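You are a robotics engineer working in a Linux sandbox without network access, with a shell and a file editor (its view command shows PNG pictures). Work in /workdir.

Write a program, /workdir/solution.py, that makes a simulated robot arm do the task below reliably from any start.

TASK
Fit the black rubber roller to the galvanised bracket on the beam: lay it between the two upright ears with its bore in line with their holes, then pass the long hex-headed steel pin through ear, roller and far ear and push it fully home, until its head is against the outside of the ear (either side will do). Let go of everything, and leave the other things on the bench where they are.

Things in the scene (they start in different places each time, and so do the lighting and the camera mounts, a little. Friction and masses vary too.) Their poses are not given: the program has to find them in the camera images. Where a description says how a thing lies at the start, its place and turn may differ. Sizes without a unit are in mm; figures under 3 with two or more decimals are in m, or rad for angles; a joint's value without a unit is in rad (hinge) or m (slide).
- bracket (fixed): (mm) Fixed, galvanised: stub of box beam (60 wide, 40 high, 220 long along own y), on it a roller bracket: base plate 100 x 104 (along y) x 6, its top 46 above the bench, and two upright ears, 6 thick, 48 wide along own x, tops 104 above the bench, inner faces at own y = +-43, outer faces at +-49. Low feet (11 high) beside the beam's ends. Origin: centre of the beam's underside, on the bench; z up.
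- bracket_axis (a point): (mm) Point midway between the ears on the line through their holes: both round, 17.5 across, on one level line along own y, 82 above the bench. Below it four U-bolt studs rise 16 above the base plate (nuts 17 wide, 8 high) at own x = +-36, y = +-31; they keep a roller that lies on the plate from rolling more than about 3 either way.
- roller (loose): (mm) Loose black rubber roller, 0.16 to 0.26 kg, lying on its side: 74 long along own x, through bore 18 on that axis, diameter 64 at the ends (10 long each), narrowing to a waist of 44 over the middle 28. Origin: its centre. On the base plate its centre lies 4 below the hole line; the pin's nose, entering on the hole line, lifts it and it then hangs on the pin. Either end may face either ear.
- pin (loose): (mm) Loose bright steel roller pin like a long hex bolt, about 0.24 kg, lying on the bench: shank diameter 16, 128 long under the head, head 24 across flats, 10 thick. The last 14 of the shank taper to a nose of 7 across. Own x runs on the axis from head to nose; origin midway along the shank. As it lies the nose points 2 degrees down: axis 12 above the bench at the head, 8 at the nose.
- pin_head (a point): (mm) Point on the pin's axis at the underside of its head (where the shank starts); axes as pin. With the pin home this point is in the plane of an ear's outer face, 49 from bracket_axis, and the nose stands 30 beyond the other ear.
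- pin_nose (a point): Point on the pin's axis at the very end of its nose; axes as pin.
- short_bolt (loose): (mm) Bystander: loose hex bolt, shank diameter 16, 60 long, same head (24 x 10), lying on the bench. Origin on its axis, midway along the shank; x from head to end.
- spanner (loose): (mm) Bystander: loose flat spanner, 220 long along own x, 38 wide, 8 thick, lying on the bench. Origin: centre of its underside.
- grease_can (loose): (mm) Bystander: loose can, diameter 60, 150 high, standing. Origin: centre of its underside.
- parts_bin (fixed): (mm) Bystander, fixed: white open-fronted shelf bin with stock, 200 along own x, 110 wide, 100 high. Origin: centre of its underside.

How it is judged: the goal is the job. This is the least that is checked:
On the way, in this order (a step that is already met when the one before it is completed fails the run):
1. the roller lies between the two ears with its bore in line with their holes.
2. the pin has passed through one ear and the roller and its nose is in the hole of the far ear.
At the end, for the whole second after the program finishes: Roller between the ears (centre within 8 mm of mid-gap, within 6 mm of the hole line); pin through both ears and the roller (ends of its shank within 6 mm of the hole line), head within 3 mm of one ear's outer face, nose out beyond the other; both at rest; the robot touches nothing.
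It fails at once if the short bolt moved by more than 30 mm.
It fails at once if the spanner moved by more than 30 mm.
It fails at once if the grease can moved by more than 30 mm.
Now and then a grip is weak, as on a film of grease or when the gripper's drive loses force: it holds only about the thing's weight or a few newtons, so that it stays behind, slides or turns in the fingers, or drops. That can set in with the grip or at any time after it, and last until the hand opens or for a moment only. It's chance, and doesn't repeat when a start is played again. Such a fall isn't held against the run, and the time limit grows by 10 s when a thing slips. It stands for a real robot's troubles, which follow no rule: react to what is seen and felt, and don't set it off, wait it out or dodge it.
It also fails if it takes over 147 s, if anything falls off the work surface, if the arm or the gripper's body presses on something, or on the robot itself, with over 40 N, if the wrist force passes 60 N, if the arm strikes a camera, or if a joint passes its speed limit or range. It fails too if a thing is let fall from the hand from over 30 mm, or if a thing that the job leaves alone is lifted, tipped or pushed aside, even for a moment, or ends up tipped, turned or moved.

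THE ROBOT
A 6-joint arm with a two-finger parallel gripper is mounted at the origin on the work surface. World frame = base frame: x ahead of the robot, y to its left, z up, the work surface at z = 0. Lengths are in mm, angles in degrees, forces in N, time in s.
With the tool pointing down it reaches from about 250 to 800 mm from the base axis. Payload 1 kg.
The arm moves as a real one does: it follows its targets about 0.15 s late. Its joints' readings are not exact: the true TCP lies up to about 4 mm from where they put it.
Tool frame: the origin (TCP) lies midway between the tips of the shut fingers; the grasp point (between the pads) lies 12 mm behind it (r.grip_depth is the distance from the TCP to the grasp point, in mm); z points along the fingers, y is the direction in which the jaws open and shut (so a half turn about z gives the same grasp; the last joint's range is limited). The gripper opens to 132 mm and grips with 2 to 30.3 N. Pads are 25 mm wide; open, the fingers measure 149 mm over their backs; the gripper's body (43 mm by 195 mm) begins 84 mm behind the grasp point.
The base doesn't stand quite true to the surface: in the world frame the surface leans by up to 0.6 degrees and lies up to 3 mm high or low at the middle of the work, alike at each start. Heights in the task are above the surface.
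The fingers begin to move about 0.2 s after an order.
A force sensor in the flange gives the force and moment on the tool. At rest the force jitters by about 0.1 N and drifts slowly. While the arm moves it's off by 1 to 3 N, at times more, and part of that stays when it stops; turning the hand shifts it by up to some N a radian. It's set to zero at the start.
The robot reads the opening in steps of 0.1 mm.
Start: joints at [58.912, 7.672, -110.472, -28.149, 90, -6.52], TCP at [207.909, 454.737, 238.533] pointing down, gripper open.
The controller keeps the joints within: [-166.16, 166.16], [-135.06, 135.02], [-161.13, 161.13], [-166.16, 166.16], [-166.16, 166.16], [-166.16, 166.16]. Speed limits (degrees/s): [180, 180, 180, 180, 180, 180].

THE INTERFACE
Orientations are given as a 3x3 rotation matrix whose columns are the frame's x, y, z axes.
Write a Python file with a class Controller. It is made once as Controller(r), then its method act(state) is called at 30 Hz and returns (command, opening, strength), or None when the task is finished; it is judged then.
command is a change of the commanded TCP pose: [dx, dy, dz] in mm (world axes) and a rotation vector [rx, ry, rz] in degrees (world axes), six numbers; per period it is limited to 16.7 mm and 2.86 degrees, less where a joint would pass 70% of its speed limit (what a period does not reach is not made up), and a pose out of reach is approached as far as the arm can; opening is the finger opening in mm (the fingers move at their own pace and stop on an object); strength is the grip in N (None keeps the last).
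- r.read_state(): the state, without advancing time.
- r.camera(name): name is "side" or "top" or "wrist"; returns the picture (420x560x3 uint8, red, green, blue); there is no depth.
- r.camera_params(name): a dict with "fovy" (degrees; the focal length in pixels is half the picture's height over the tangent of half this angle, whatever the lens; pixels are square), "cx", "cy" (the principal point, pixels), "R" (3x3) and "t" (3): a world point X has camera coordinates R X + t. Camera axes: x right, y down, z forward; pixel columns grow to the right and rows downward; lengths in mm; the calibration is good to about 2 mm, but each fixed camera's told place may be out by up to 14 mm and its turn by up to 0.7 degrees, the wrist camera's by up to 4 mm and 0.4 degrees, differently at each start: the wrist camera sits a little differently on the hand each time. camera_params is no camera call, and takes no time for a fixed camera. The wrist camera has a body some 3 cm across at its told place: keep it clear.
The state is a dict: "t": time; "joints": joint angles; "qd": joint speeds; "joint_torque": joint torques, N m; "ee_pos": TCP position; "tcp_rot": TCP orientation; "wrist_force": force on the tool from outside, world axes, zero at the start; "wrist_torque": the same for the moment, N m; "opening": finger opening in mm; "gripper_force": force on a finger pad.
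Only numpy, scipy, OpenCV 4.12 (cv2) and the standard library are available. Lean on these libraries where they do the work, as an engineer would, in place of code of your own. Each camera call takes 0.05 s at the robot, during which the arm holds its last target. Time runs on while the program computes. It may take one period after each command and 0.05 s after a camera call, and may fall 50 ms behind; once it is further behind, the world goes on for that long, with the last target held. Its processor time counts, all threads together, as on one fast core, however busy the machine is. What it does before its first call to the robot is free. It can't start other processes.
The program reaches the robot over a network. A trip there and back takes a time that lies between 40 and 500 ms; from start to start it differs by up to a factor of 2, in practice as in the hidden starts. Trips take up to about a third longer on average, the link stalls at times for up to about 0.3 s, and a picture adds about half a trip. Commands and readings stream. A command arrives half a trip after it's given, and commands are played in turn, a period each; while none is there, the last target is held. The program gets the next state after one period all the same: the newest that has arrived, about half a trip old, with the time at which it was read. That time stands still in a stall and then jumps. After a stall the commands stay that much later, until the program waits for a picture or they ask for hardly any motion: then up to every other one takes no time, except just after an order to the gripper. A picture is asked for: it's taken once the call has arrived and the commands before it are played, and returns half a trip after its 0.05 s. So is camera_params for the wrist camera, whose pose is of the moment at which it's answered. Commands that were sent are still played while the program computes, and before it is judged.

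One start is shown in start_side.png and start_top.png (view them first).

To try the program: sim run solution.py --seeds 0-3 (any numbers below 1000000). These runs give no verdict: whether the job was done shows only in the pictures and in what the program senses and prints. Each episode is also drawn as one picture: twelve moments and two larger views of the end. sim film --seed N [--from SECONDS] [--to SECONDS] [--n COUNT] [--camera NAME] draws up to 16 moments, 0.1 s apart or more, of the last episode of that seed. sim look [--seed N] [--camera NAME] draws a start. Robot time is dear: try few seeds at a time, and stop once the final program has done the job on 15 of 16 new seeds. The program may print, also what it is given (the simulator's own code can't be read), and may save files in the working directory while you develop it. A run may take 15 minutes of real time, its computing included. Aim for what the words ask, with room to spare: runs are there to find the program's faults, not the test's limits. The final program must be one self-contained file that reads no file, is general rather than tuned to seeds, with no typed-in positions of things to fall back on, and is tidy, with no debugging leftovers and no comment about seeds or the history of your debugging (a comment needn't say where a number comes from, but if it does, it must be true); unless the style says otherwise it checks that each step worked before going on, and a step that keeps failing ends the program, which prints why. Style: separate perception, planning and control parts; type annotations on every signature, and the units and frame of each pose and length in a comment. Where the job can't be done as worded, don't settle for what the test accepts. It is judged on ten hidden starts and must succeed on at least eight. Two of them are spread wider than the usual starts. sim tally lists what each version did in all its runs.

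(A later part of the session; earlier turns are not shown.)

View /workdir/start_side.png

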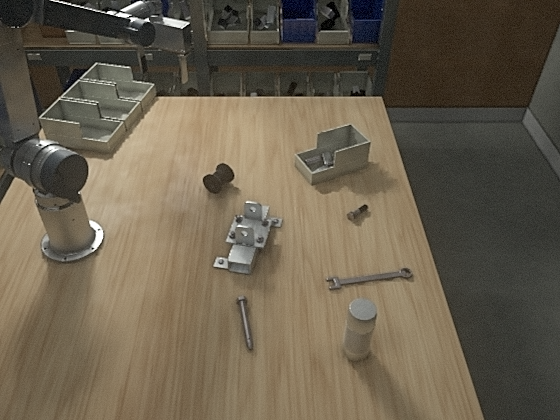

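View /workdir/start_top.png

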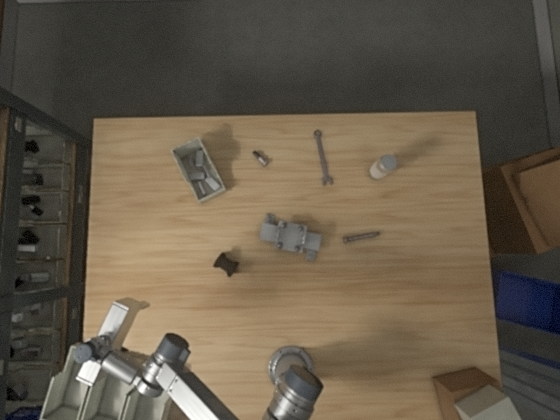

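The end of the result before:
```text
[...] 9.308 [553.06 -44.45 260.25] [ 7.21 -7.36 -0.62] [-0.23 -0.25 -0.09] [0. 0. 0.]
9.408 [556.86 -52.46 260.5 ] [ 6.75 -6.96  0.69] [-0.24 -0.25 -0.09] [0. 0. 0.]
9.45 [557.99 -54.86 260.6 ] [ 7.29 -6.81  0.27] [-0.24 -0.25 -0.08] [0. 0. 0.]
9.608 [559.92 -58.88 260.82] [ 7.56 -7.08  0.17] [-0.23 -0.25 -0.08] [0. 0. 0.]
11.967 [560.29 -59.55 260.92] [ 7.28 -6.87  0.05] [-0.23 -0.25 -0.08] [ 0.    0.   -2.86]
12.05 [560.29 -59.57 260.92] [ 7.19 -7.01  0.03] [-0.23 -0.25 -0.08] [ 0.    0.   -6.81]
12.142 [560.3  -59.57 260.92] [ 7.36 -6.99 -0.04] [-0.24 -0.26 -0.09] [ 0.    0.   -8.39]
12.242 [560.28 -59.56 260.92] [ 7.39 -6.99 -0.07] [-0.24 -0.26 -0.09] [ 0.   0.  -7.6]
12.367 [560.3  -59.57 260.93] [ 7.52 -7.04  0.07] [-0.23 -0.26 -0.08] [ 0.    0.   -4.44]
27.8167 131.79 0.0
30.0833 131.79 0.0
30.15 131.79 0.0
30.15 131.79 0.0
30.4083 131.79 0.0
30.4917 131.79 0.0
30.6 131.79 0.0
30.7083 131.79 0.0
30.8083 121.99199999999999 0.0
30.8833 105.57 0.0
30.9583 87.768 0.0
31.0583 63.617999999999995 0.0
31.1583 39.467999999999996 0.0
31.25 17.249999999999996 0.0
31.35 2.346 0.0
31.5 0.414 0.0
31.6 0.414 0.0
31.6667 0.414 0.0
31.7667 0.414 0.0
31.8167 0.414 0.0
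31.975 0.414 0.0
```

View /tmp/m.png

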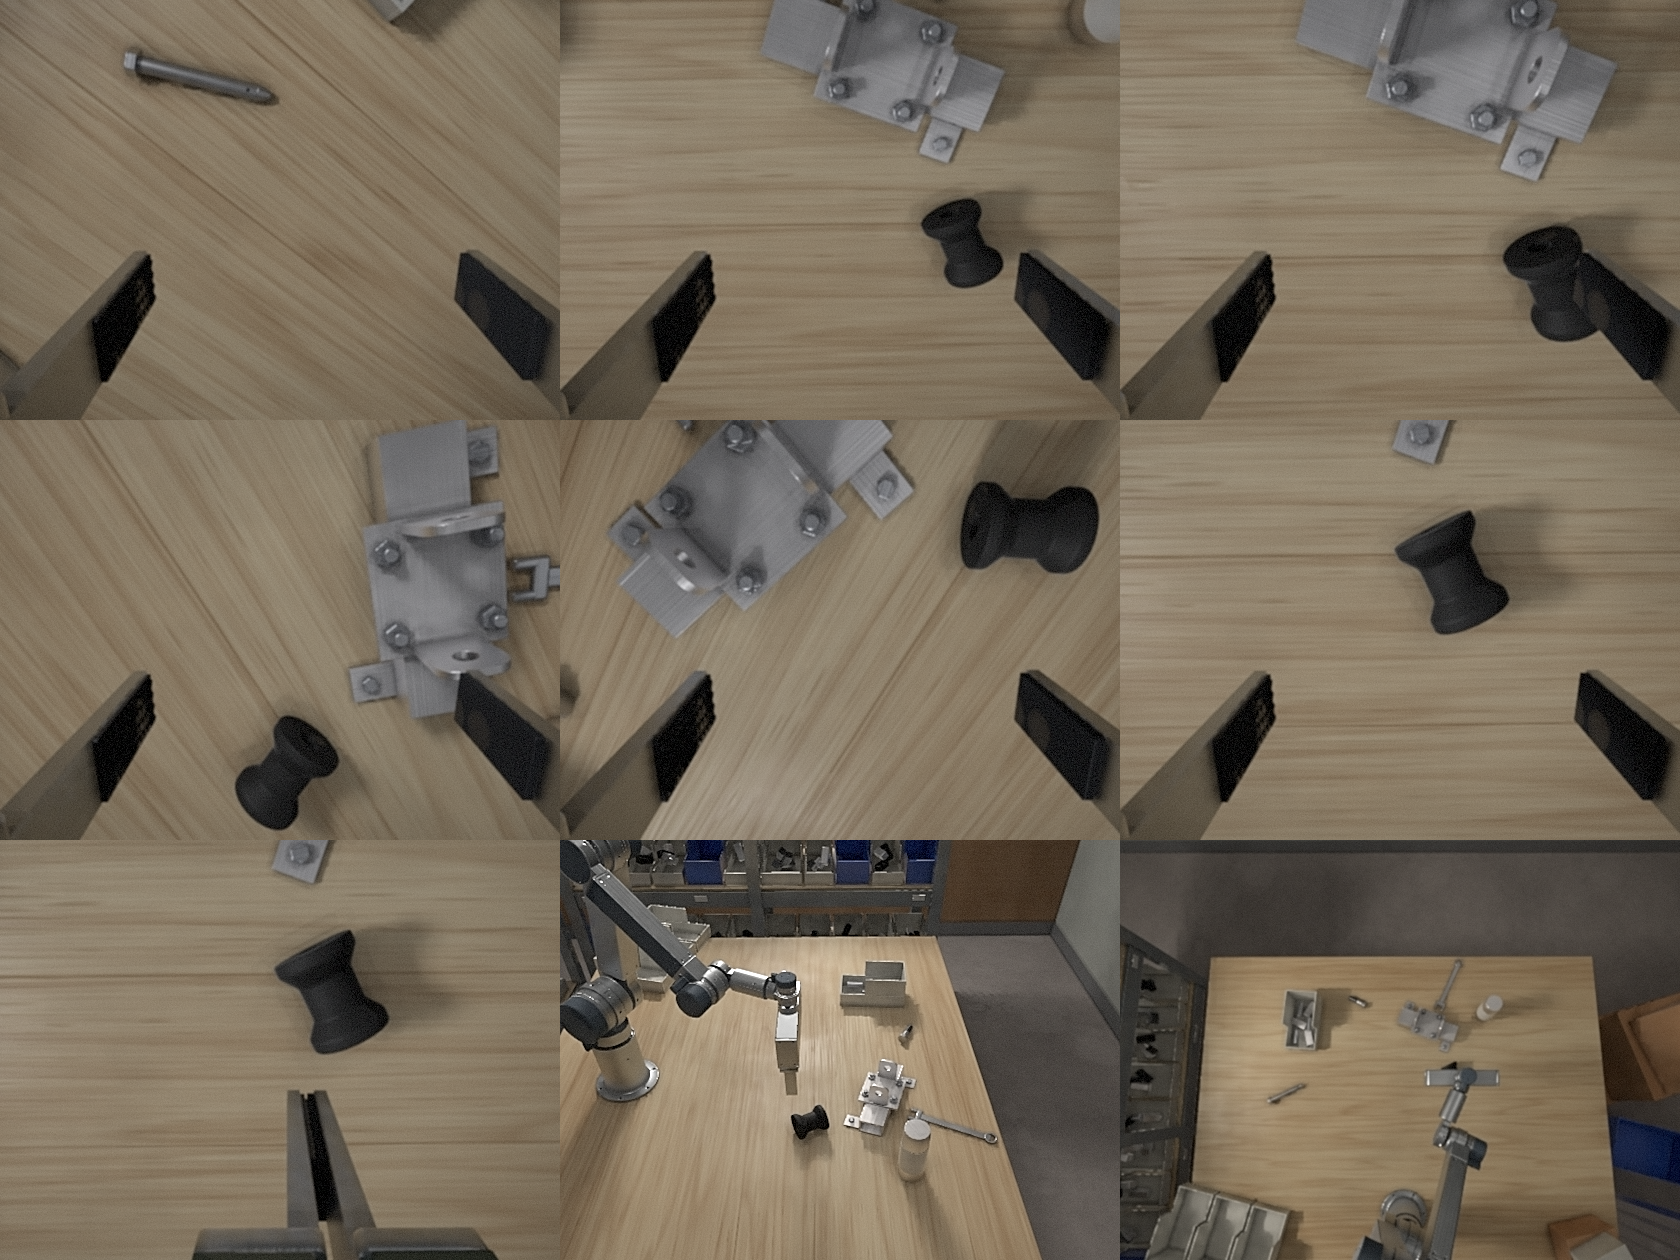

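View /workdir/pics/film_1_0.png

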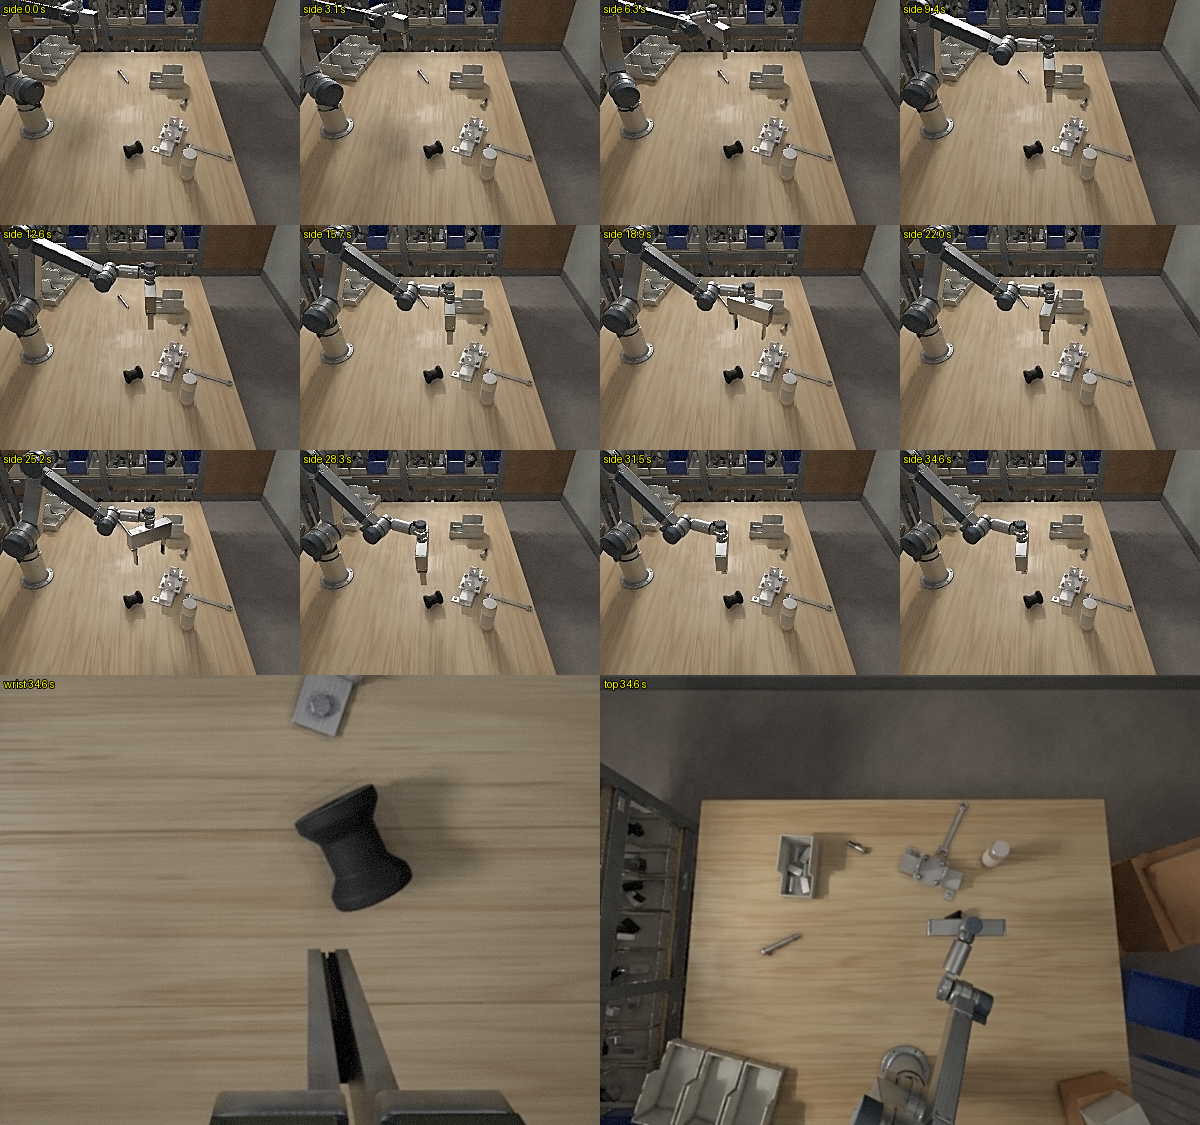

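```bash
cd /workdir; python3 -c "
import cv2,numpy as np,pickle
log,sh=pickle.load(open('data/probe.pkl','rb'))
ims=[s[1][...,::-1] for s in sh if s[0]=='wrist']
z=lambda a,k:cv2.resize(a,None,fx=k,fy=k,interpolation=cv2.INTER_CUBIC)
def sat(a):
    f=a.astype(np.float32)+4; s=np.log(f[...,2]/f[...,0]); return cv2.cvtColor(np.clip(s*350+40,0,255).astype(np.uint8),cv2.COLOR_GRAY2BGR)
A=np.hstack([z(ims[5][0:250,40:360],3),z(ims[4][60:310,330:560],3)])
B=np.hstack([z(ims[1][30:130,105:311],4),z(sat(ims[1])[30:130,105:311],4)]); B=np.pad(B,((0,0),(0,2),(0,0)))
C=np.hstack([z(sat(ims[5])[0:200,40:360],3),z(ims[6][50:250,220:450],3)])
cv2.imwrite('/tmp/m.png',np.vstack([A,B,C]))
"
mkdir -p data/look; time (for s in $(seq 100 179); do f=$(sim look --seed $s --camera top | awk '{print $2}'); mv $f data/look/top_$s.png; done); sim tally
```

View /tmp/m.png

```text
version 1, dev/probe.py: 1 runs, on seeds 0; peak wrist force 1 N, highest fall 0 mm, largest shift of a thing to be left alone 0 mm
The program as it stands hasn't run.

real	1m57.856s
user	0m2.002s
sys	0m0.415s
```

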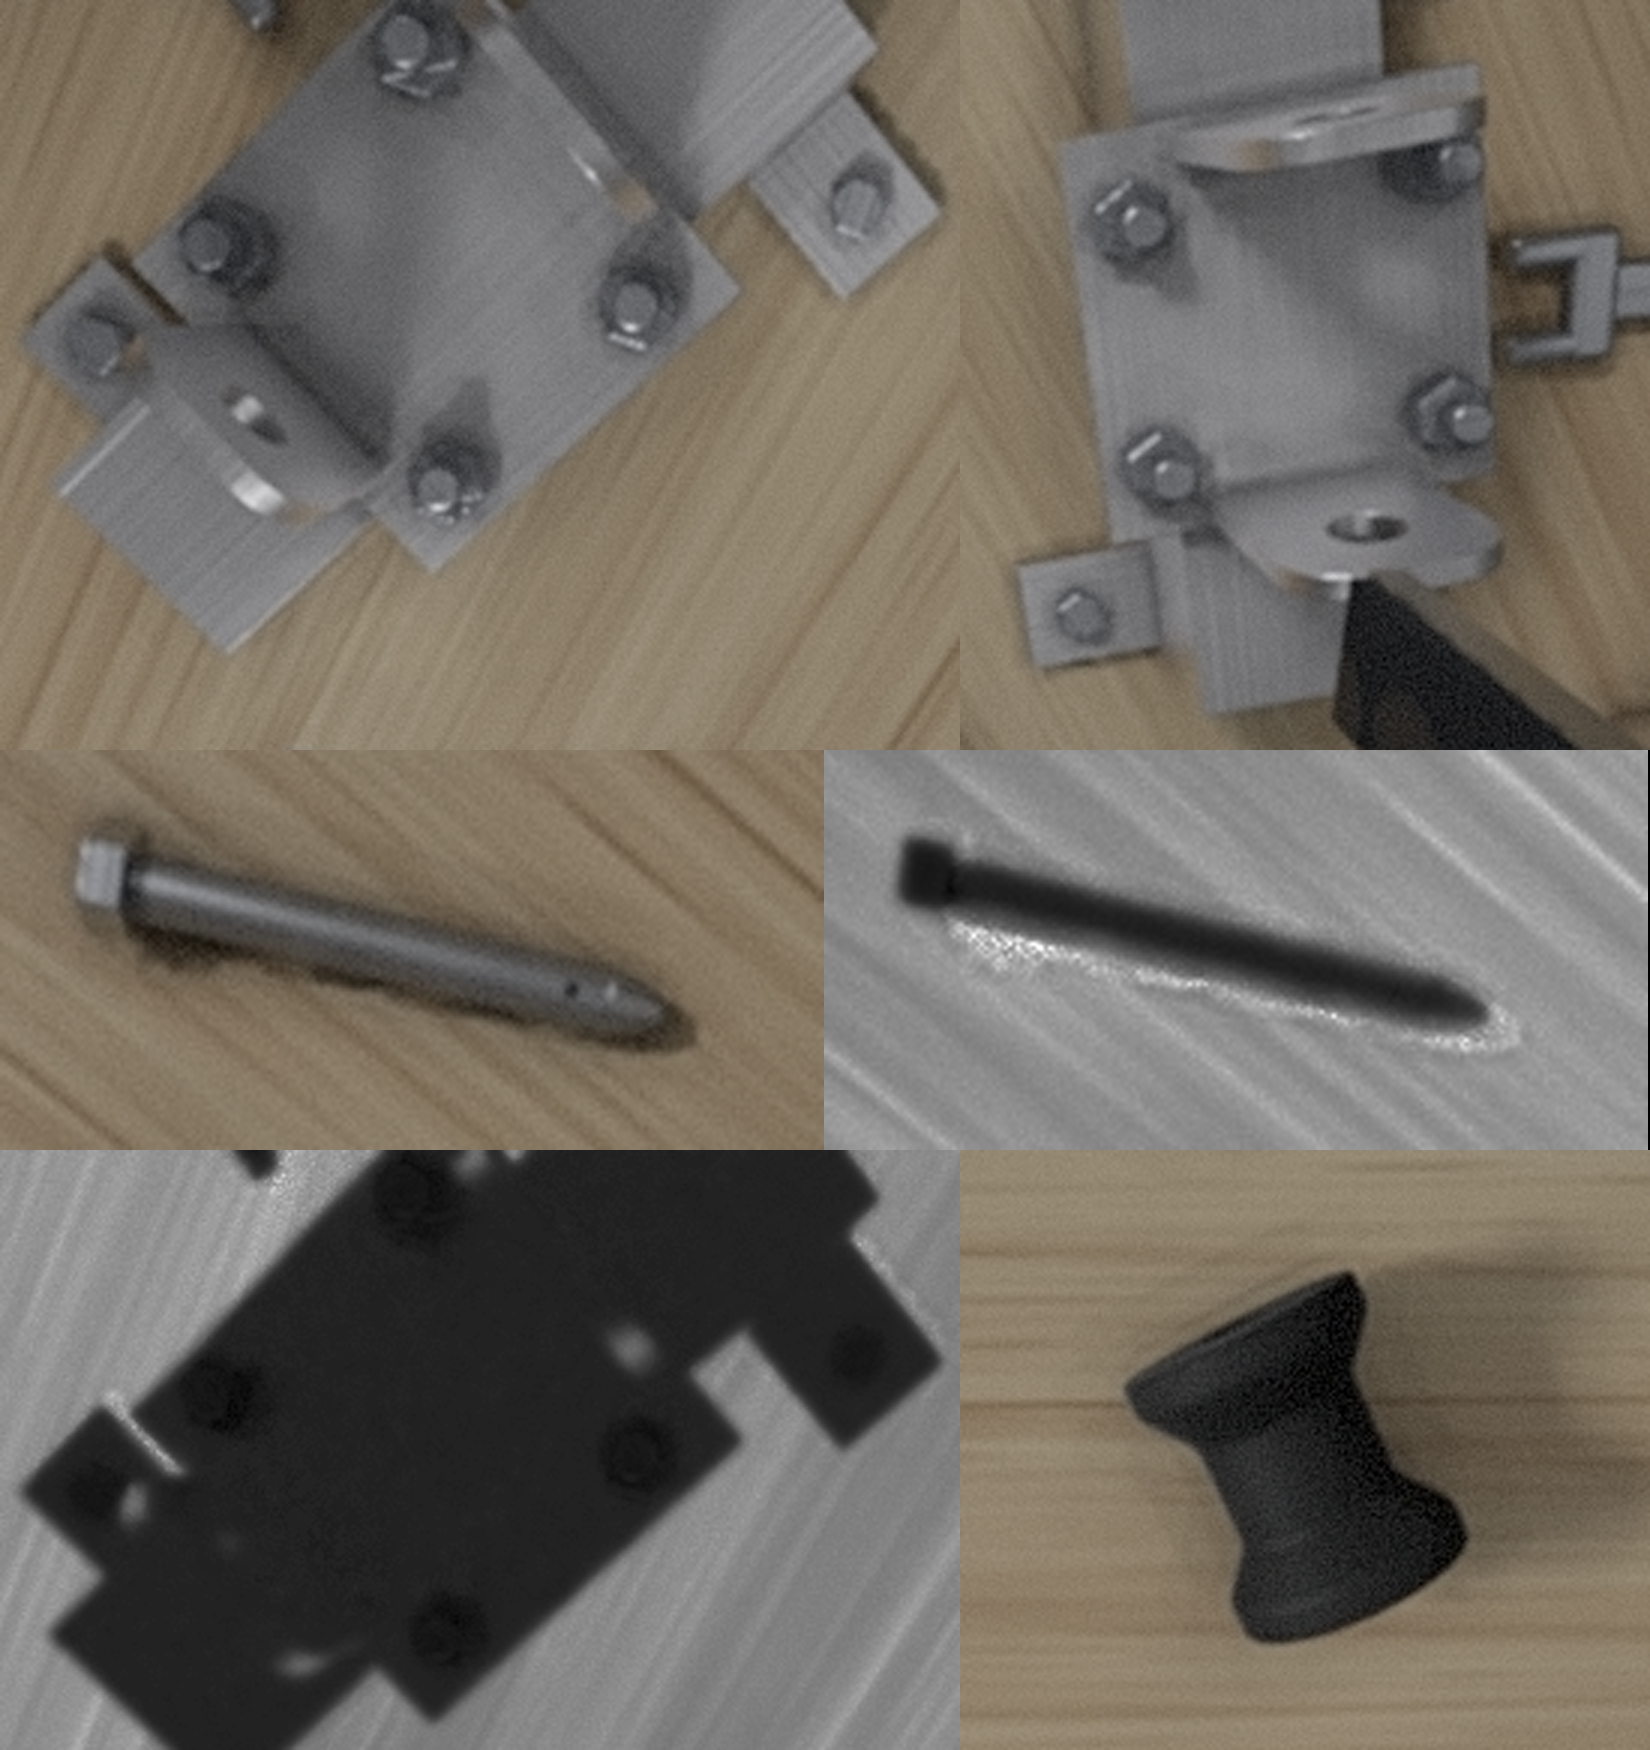

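```bash
cd /workdir; python3 -c "
import cv2,numpy as np,glob
fs=sorted(glob.glob('data/look/top_*.png'))
def sat(a):
    f=cv2.GaussianBlur(a.astype(np.float32),(0,0),0.6); s=(f[...,2]-f[...,0])/(f[...,2]+f[...,0]+8); w=np.median(s[130:330,110:460]); print(round(w,2),round(np.percentile(s[130:330,110:460],1),2),end=' | ');return cv2.cvtColor(np.clip(s/w*150+40,0,255).astype(np.uint8),cv2.COLOR_GRAY2BGR)
ims=[sat(cv2.imread(f))[110:310,110:450] for f in fs]
cv2.imwrite('/tmp/m.png',np.vstack([np.hstack(ims[i:i+5]) for i in range(0,40,5)]))
ims=[cv2.imread(f)[110:310,110:450] for f in fs]
cv2.imwrite('/tmp/m2.png',np.vstack([np.hstack(ims[i:i+5]) for i in range(40,80,5)]))
"
```

View /tmp/m.png

View /tmp/m2.png

```text
0.21 0.03 | 0.2 0.04 | 0.21 0.03 | 0.23 0.04 | 0.21 0.02 | 0.2 0.02 | 0.19 0.01 | 0.19 0.02 | 0.21 0.02 | 0.21 0.02 | 0.2 0.03 | 0.22 0.02 | 0.21 0.03 | 0.19 0.03 | 0.2 0.01 | 0.19 0.02 | 0.2 0.03 | 0.22 0.02 | 0.2 0.02 | 0.19 0.03 | 0.21 0.02 | 0.2 0.04 | 0.21 0.04 | 0.2 0.02 | 0.2 0.03 | 0.21 0.03 | 0.19 0.02 | 0.22 0.03 | 0.2 0.03 | 0.2 0.01 | 0.19 0.02 | 0.23 0.03 | 0.2 0.03 | 0.2 0.05 | 0.21 0.02 | 0.2 0.03 | 0.19 0.02 | 0.19 0.02 | 0.19 0.04 | 0.2 0.05 | 0.21 0.02 | 0.2 0.03 | 0.21 0.04 | 0.2 0.04 | 0.21 0.05 | 0.19 0.02 | 0.2 0.04 | 0.18 -0.0 | 0.22 0.01 | 0.21 0.02 | 0.2 0.03 | 0.2 0.03 | 0.21 0.02 | 0.21 0.04 | 0.2 0.02 | 0.2 0.02 | 0.21 0.02 | 0.2 0.02 | 0.21 0.04 | 0.2 0.02 | 0.21 0.05 | 0.21 0.02 | 0.2 0.01 | 0.22 0.02 | 0.2 0.02 | 0.19 0.03 | 0.21 0.02 | 0.21 0.02 | 0.21 0.02 | 0.19 0.04 | 0.2 0.02 | 0.21 0.05 | 0.2 0.01 | 0.19 0.04 | 0.2 0.04 | 0.2 0.04 | 0.24 0.03 | 0.2 0.03 | 0.22 0.02 | 0.2 0.02 |
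```

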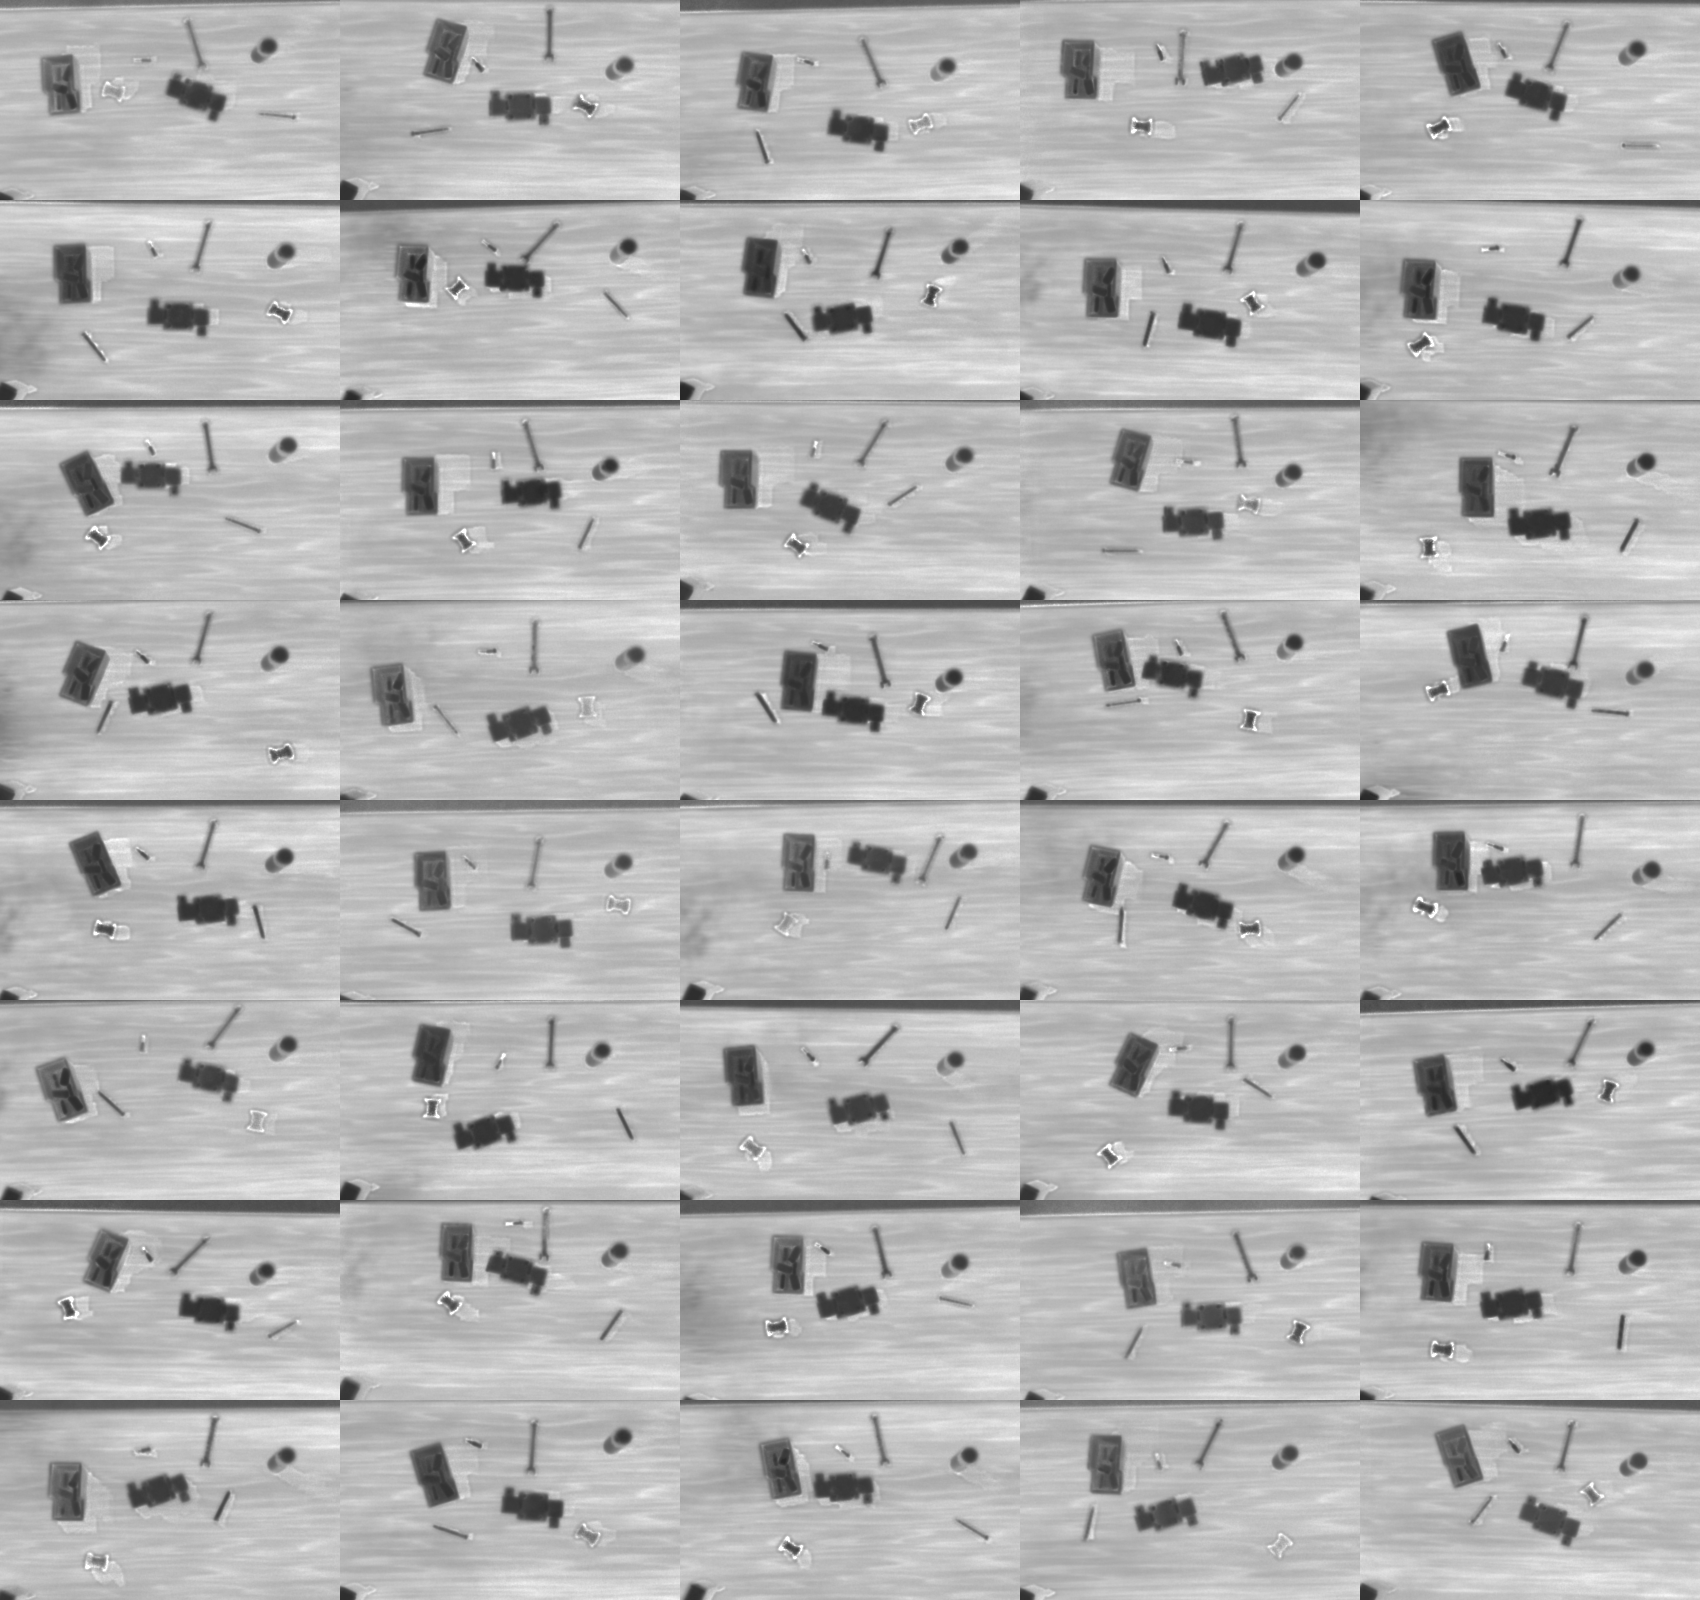

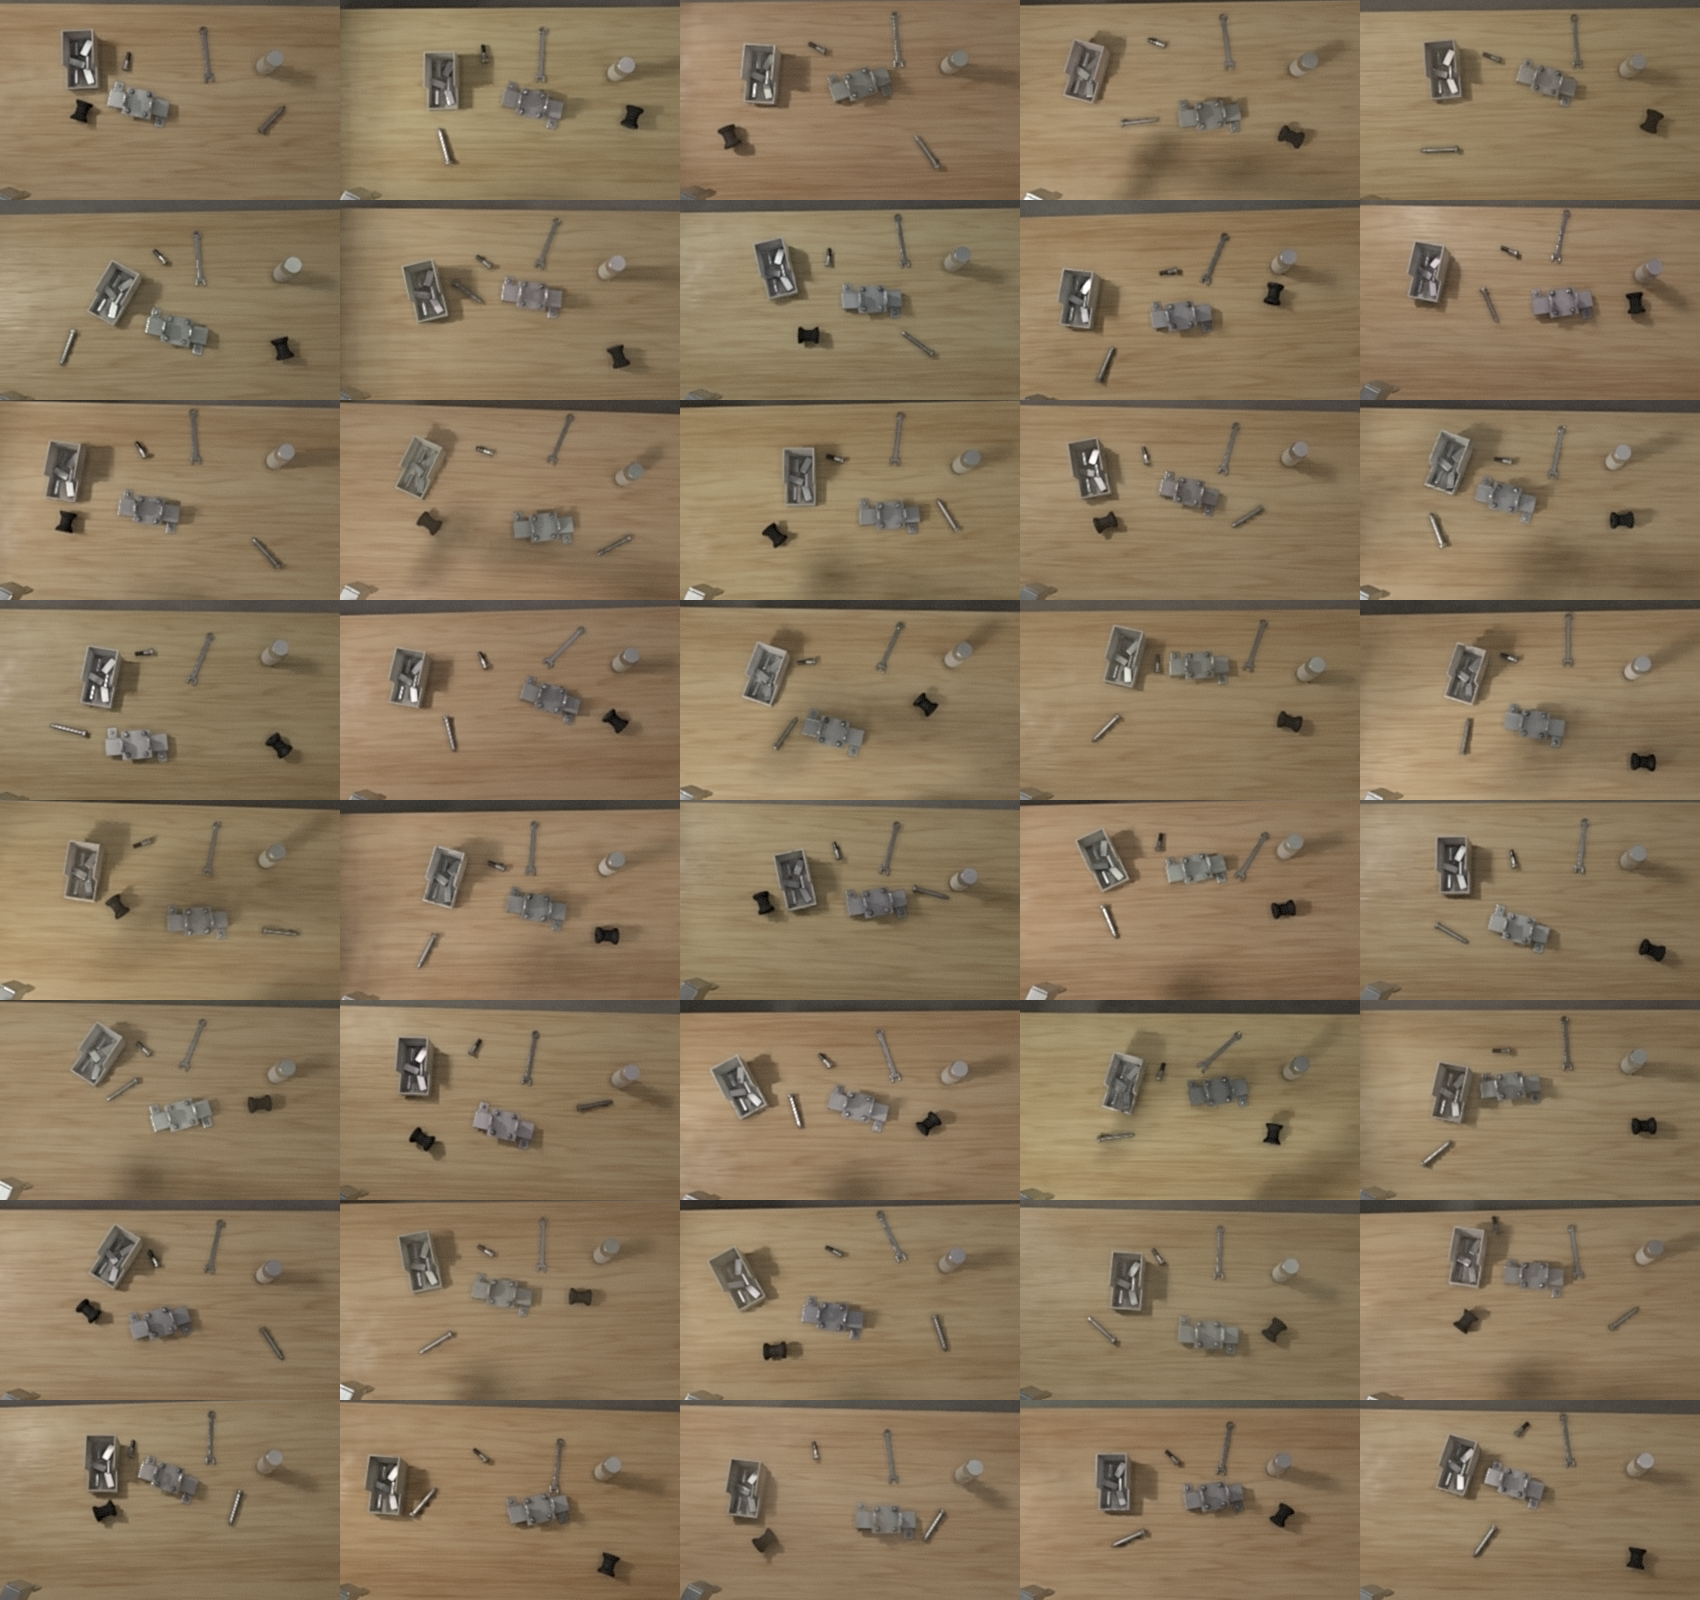

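```bash
cd /workdir; cat > dev/core0.py <<'E'
import numpy as np, cv2
from scipy.spatial.transform import Rotation as Rot
from scipy.optimize import least_squares
def box(x,y,z): return np.array([[a,b,c] for a in x for b in y for c in z],float)
def pose(p=(0,0,0),rv=(0,0,0)):
    T=np.eye(4);T[:3,:3]=cv2.Rodrigues(np.radians(np.array(rv,float)))[0];T[:3,3]=p;return T
def app(T,P): return P@T[:3,:3].T+T[:3,3]
def ear(y):
    a=np.linspace(0,np.pi,13); prof=[(24,46),(-24,46)]+[(24*np.cos(t),82+22*np.sin(t)) for t in a]
    return np.array([[x,yy,z] for x,z in prof for yy in y])
def bracket(f=(64,72,106,4)):
    return [box((-30,30),(-110,110),(0,40)),box((-50,50),(-52,52),(40,46)),ear((43,49)),ear((-43,-49)),
      box((30,f[0]),(f[1],f[2]),(0,f[3])),box((-30,-f[0]),(-f[1],-f[2]),(0,f[3]))]
def proj(P,K):
    f,cx,cy,k1=K; q=P[:,:2]/P[:,2:]; r2=(q*q).sum(1,keepdims=True)
    return q*(1+k1*r2)*f+(cx,cy)
def outline(parts,T,K,step=4):
    hs=[]
    for V in parts:
        u=proj(app(T,V),K).astype(np.float32); i=cv2.convexHull(u,returnPoints=False)[:,0]; hs.append((i,u[i]))
    out=[]
    for k,(i,u) in enumerate(hs):
        for a in range(len(i)):
            b=(a+1)%len(i); d=u[b]-u[a]; L=np.hypot(*d); n=int(L/step)
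            nr=np.array([d[1],-d[0]])/max(L,1e-6)
            for s in (np.arange(n)+.5)/max(n,1):
                if min(s,1-s)*L<3: continue
                p=u[a]+s*d
                if any(cv2.pointPolygonTest(h,tuple(map(float,p+nr*3)),True)>-2.5 for j,(_,h) in enumerate(hs) if j!=k): continue
                out.append((k,i[a],i[b],s,*nr))
    return np.array(out)
def pts(parts,o):
    A=np.array([parts[int(k)][int(a)] for k,a in o[:,:2]]);B=np.array([parts[int(k)][int(b)] for k,b in o[:,[0,2]]])
    return A+(B-A)*o[:,3:4]
def edges(F,u,n,L):
    s=np.arange(-L-2,L+2.01,.5); q=(u[:,None]+n[:,None]*s[None,:,None]).astype(np.float32)
    pr=cv2.remap(F,q[...,0],q[...,1],cv2.INTER_LINEAR,borderValue=np.nan)
    g=pr[:,4:]-pr[:,:-4]; g=np.nan_to_num(cv2.GaussianBlur(g,(5,1),1),nan=-1); s=s[2:-2]
    j=g[:,1:-1].argmax(1)+1; r=np.arange(len(u)); a,b,c=g[r,j-1],g[r,j],g[r,j+1]
    d=s[j]+.25*(a-c)/np.minimum(a-2*b+c,-1e-9)
    return d,b,(b>=a)&(b>=c)&np.isfinite(pr).all(1)
def chroma(im,mode):
    f=im.astype(np.float32); c=f[...,0]-f[...,2]
    if mode=='lin': c=cv2.GaussianBlur(c,(0,0),.6); return c/np.median(c)
    c=cv2.GaussianBlur(c,(0,0),.6)/(cv2.GaussianBlur(f[...,0]+f[...,2],(0,0),1.5)+8); return np.minimum(c/np.median(c),1.2)
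E
cat > dev/t1.py <<'E'
import sys;sys.path.insert(0,'dev')
from core0 import *
import pickle
np.set_printoptions(precision=3,suppress=True,linewidth=160)
log,sh=pickle.load(open('data/probe.pkl','rb'))
W=[s for s in sh if s[0]=='wrist'][2:6]
def camT(p): T=np.eye(4);T[:3,:3]=p['R'];T[:3,3]=p['t'];return T
p=W[0][2]; K0=[210/np.tan(np.radians(p['fovy']/2)),p['cx'],p['cy'],0]
def ray(p,u,z):
    T=np.linalg.inv(camT(p)); d=T[:3,:3]@np.array([(u[0]-K0[1])/K0[0],(u[1]-K0[2])/K0[0],1]); return T[:3,3]+d*(z-T[2,3])/d[2]
c=np.array([ray(W[2][2],u,46) for u in [(363,107),(506,93),(506,216),(381,240)]]);print(c)
B=pose(np.r_[c.mean(0)[:2],0],(0,0,-18))
print([app(np.linalg.inv(B),ray(W[3][2],u,4)) for u in [(289,60),(321,30),(353,70),(321,99)]])
for mode in ('lin','rat'):
  for freeK in (0,1):
    x=np.r_[np.zeros(24),0,66,72,106,4,0]
    Fs=[chroma(w[1],mode) for w in W]
    def unp(x): return [camT(w[2])@B@pose(x[6*i:6*i+3],x[6*i+3:6*i+6]) for i,w in enumerate(W)],K0[:3]+[x[24]*freeK],[v*1 for v in bracket(x[25:29])]
    for L in (14,10,6,4,3,3):
        Ts,K,P=unp(x); M=[]
        for T,F in zip(Ts,Fs):
            o=outline(P,T,K); u=proj(app(T,pts(P,o)),K); d,g,ok=edges(F,u,o[:,4:],L); ok&=(g>.2)&~((u[:,1]>245)&(u[:,0]>450))
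            M.append((o[ok],(u+d[:,None]*o[:,4:])[ok]))
        def res(x):
            Ts,K,P=unp(x)
            return np.concatenate([((proj(app(T,pts(P,o)),K)-e)*o[:,4:]).sum(1)+x[29]*(L<5) for T,(o,e) in zip(Ts,M)]+[x[:24]*np.tile([.01,.01,.01,1,1,.01],4)*(3 if L>5 else .1)])
        r=least_squares(res,x,loss='cauchy',f_scale=L/8,max_nfev=8); x=r.x
    print(mode,freeK,np.median(abs(r.fun)),x[24:]);print(x[:24].reshape(4,6))
Ts,K,P=unp(x);ims=[]
for w,T,(o,e) in zip(W,Ts,M):
    im=cv2.resize(w[1][...,::-1],None,fx=2,fy=2,interpolation=cv2.INTER_CUBIC); u=proj(app(T,pts(P,o)),K)
    for a,b in zip(u,e): cv2.line(im,tuple((a*2+.5).round().astype(int)),tuple(((a+(b-a)*10)*2+.5).round().astype(int)),(0,0,255),1)
    for V in P[2:4]:
        for a in proj(app(T,V),K): cv2.circle(im,tuple((a*2+.5).round().astype(int)),1,(0,255,0),-1)
    for y in (-49,-43,43,49):
        t=np.linspace(0,6.28,12)
        for a in proj(app(T,np.c_[8.75*np.cos(t),0*t+y,82+8.75*np.sin(t)]),K): cv2.circle(im,tuple((a*2+.5).round().astype(int)),1,(255,255,0),-1)
    ims.append(im)
cv2.imwrite('/tmp/m.png',np.vstack([np.hstack([ims[0][:400,300:],ims[1][:400,300:]]),np.hstack([ims[2][:640,300:],ims[3][:640,:820]])]))
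E
python3 dev/t1.py
```

View /tmp/m.png

```text
[[ 634.853  -28.363   46.   ]
 [ 725.635  -69.862   46.   ]
 [ 692.939 -155.194   46.   ]
 [ 601.87  -125.152   46.   ]]
[array([-34.686, -63.431,   4.   ]), array([-34.924, -96.254,   4.   ]), array([-74.204, -96.153,   4.   ]), array([-74.162, -62.937,   4.   ])]
lin 0 0.23588771700973044 [108.139  64.251  75.984  96.288  -1.48    1.119]
[[-1.882  3.535 -3.809  0.518  0.33  -3.373]
 [ 0.019 10.155 -8.992  1.194 -1.04  -1.458]
 [-3.707  0.721 -9.682  1.382  5.966  5.942]
 [-0.234  8.111 -7.711  0.306 -3.647 -0.567]]
lin 1 0.12863282687429892 [ -0.028  66.346  71.563 106.158   2.973   0.1  ]
[[-1.893  3.456  0.601 -0.241 -1.06  -0.812]
 [-1.524  2.909 -0.105 -0.708 -1.43  -0.792]
 [-0.335  1.559  0.072  0.082  2.19  -1.073]
 [-1.481  0.359 -0.817  0.461 -2.387 -0.673]]
Traceback (most recent call last):
  File "/workdir/dev/t1.py", line 27, in <module>
    r=least_squares(res,x,loss='cauchy',f_scale=L/8,max_nfev=8); x=r.x
  File "/workdir/dev/t1.py", line 26, in res
    return np.concatenate([((proj(app(T,pts(P,o)),K)-e)*o[:,4:]).sum(1)+x[29]*(L<5) for T,(o,e) in zip(Ts,M)]+[x[:24]*np.tile([.01,.01,.01,1,1,.01],4)*(3 if L>5 else .1)])
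                                  ~~~^^^^^^^^^^^^
  File "/workdir/dev/core0.py", line 7, in app
    def app(T,P): return P@T[:3,:3].T+T[:3,3]
                         ~^~~~~~~~~~~
ValueError: matmul: Input operand 1 has a mismatch in its core dimension 0, with gufunc signature (n?,k),(k,m?)->(n?,m?) (size 3 is different from 0)
```

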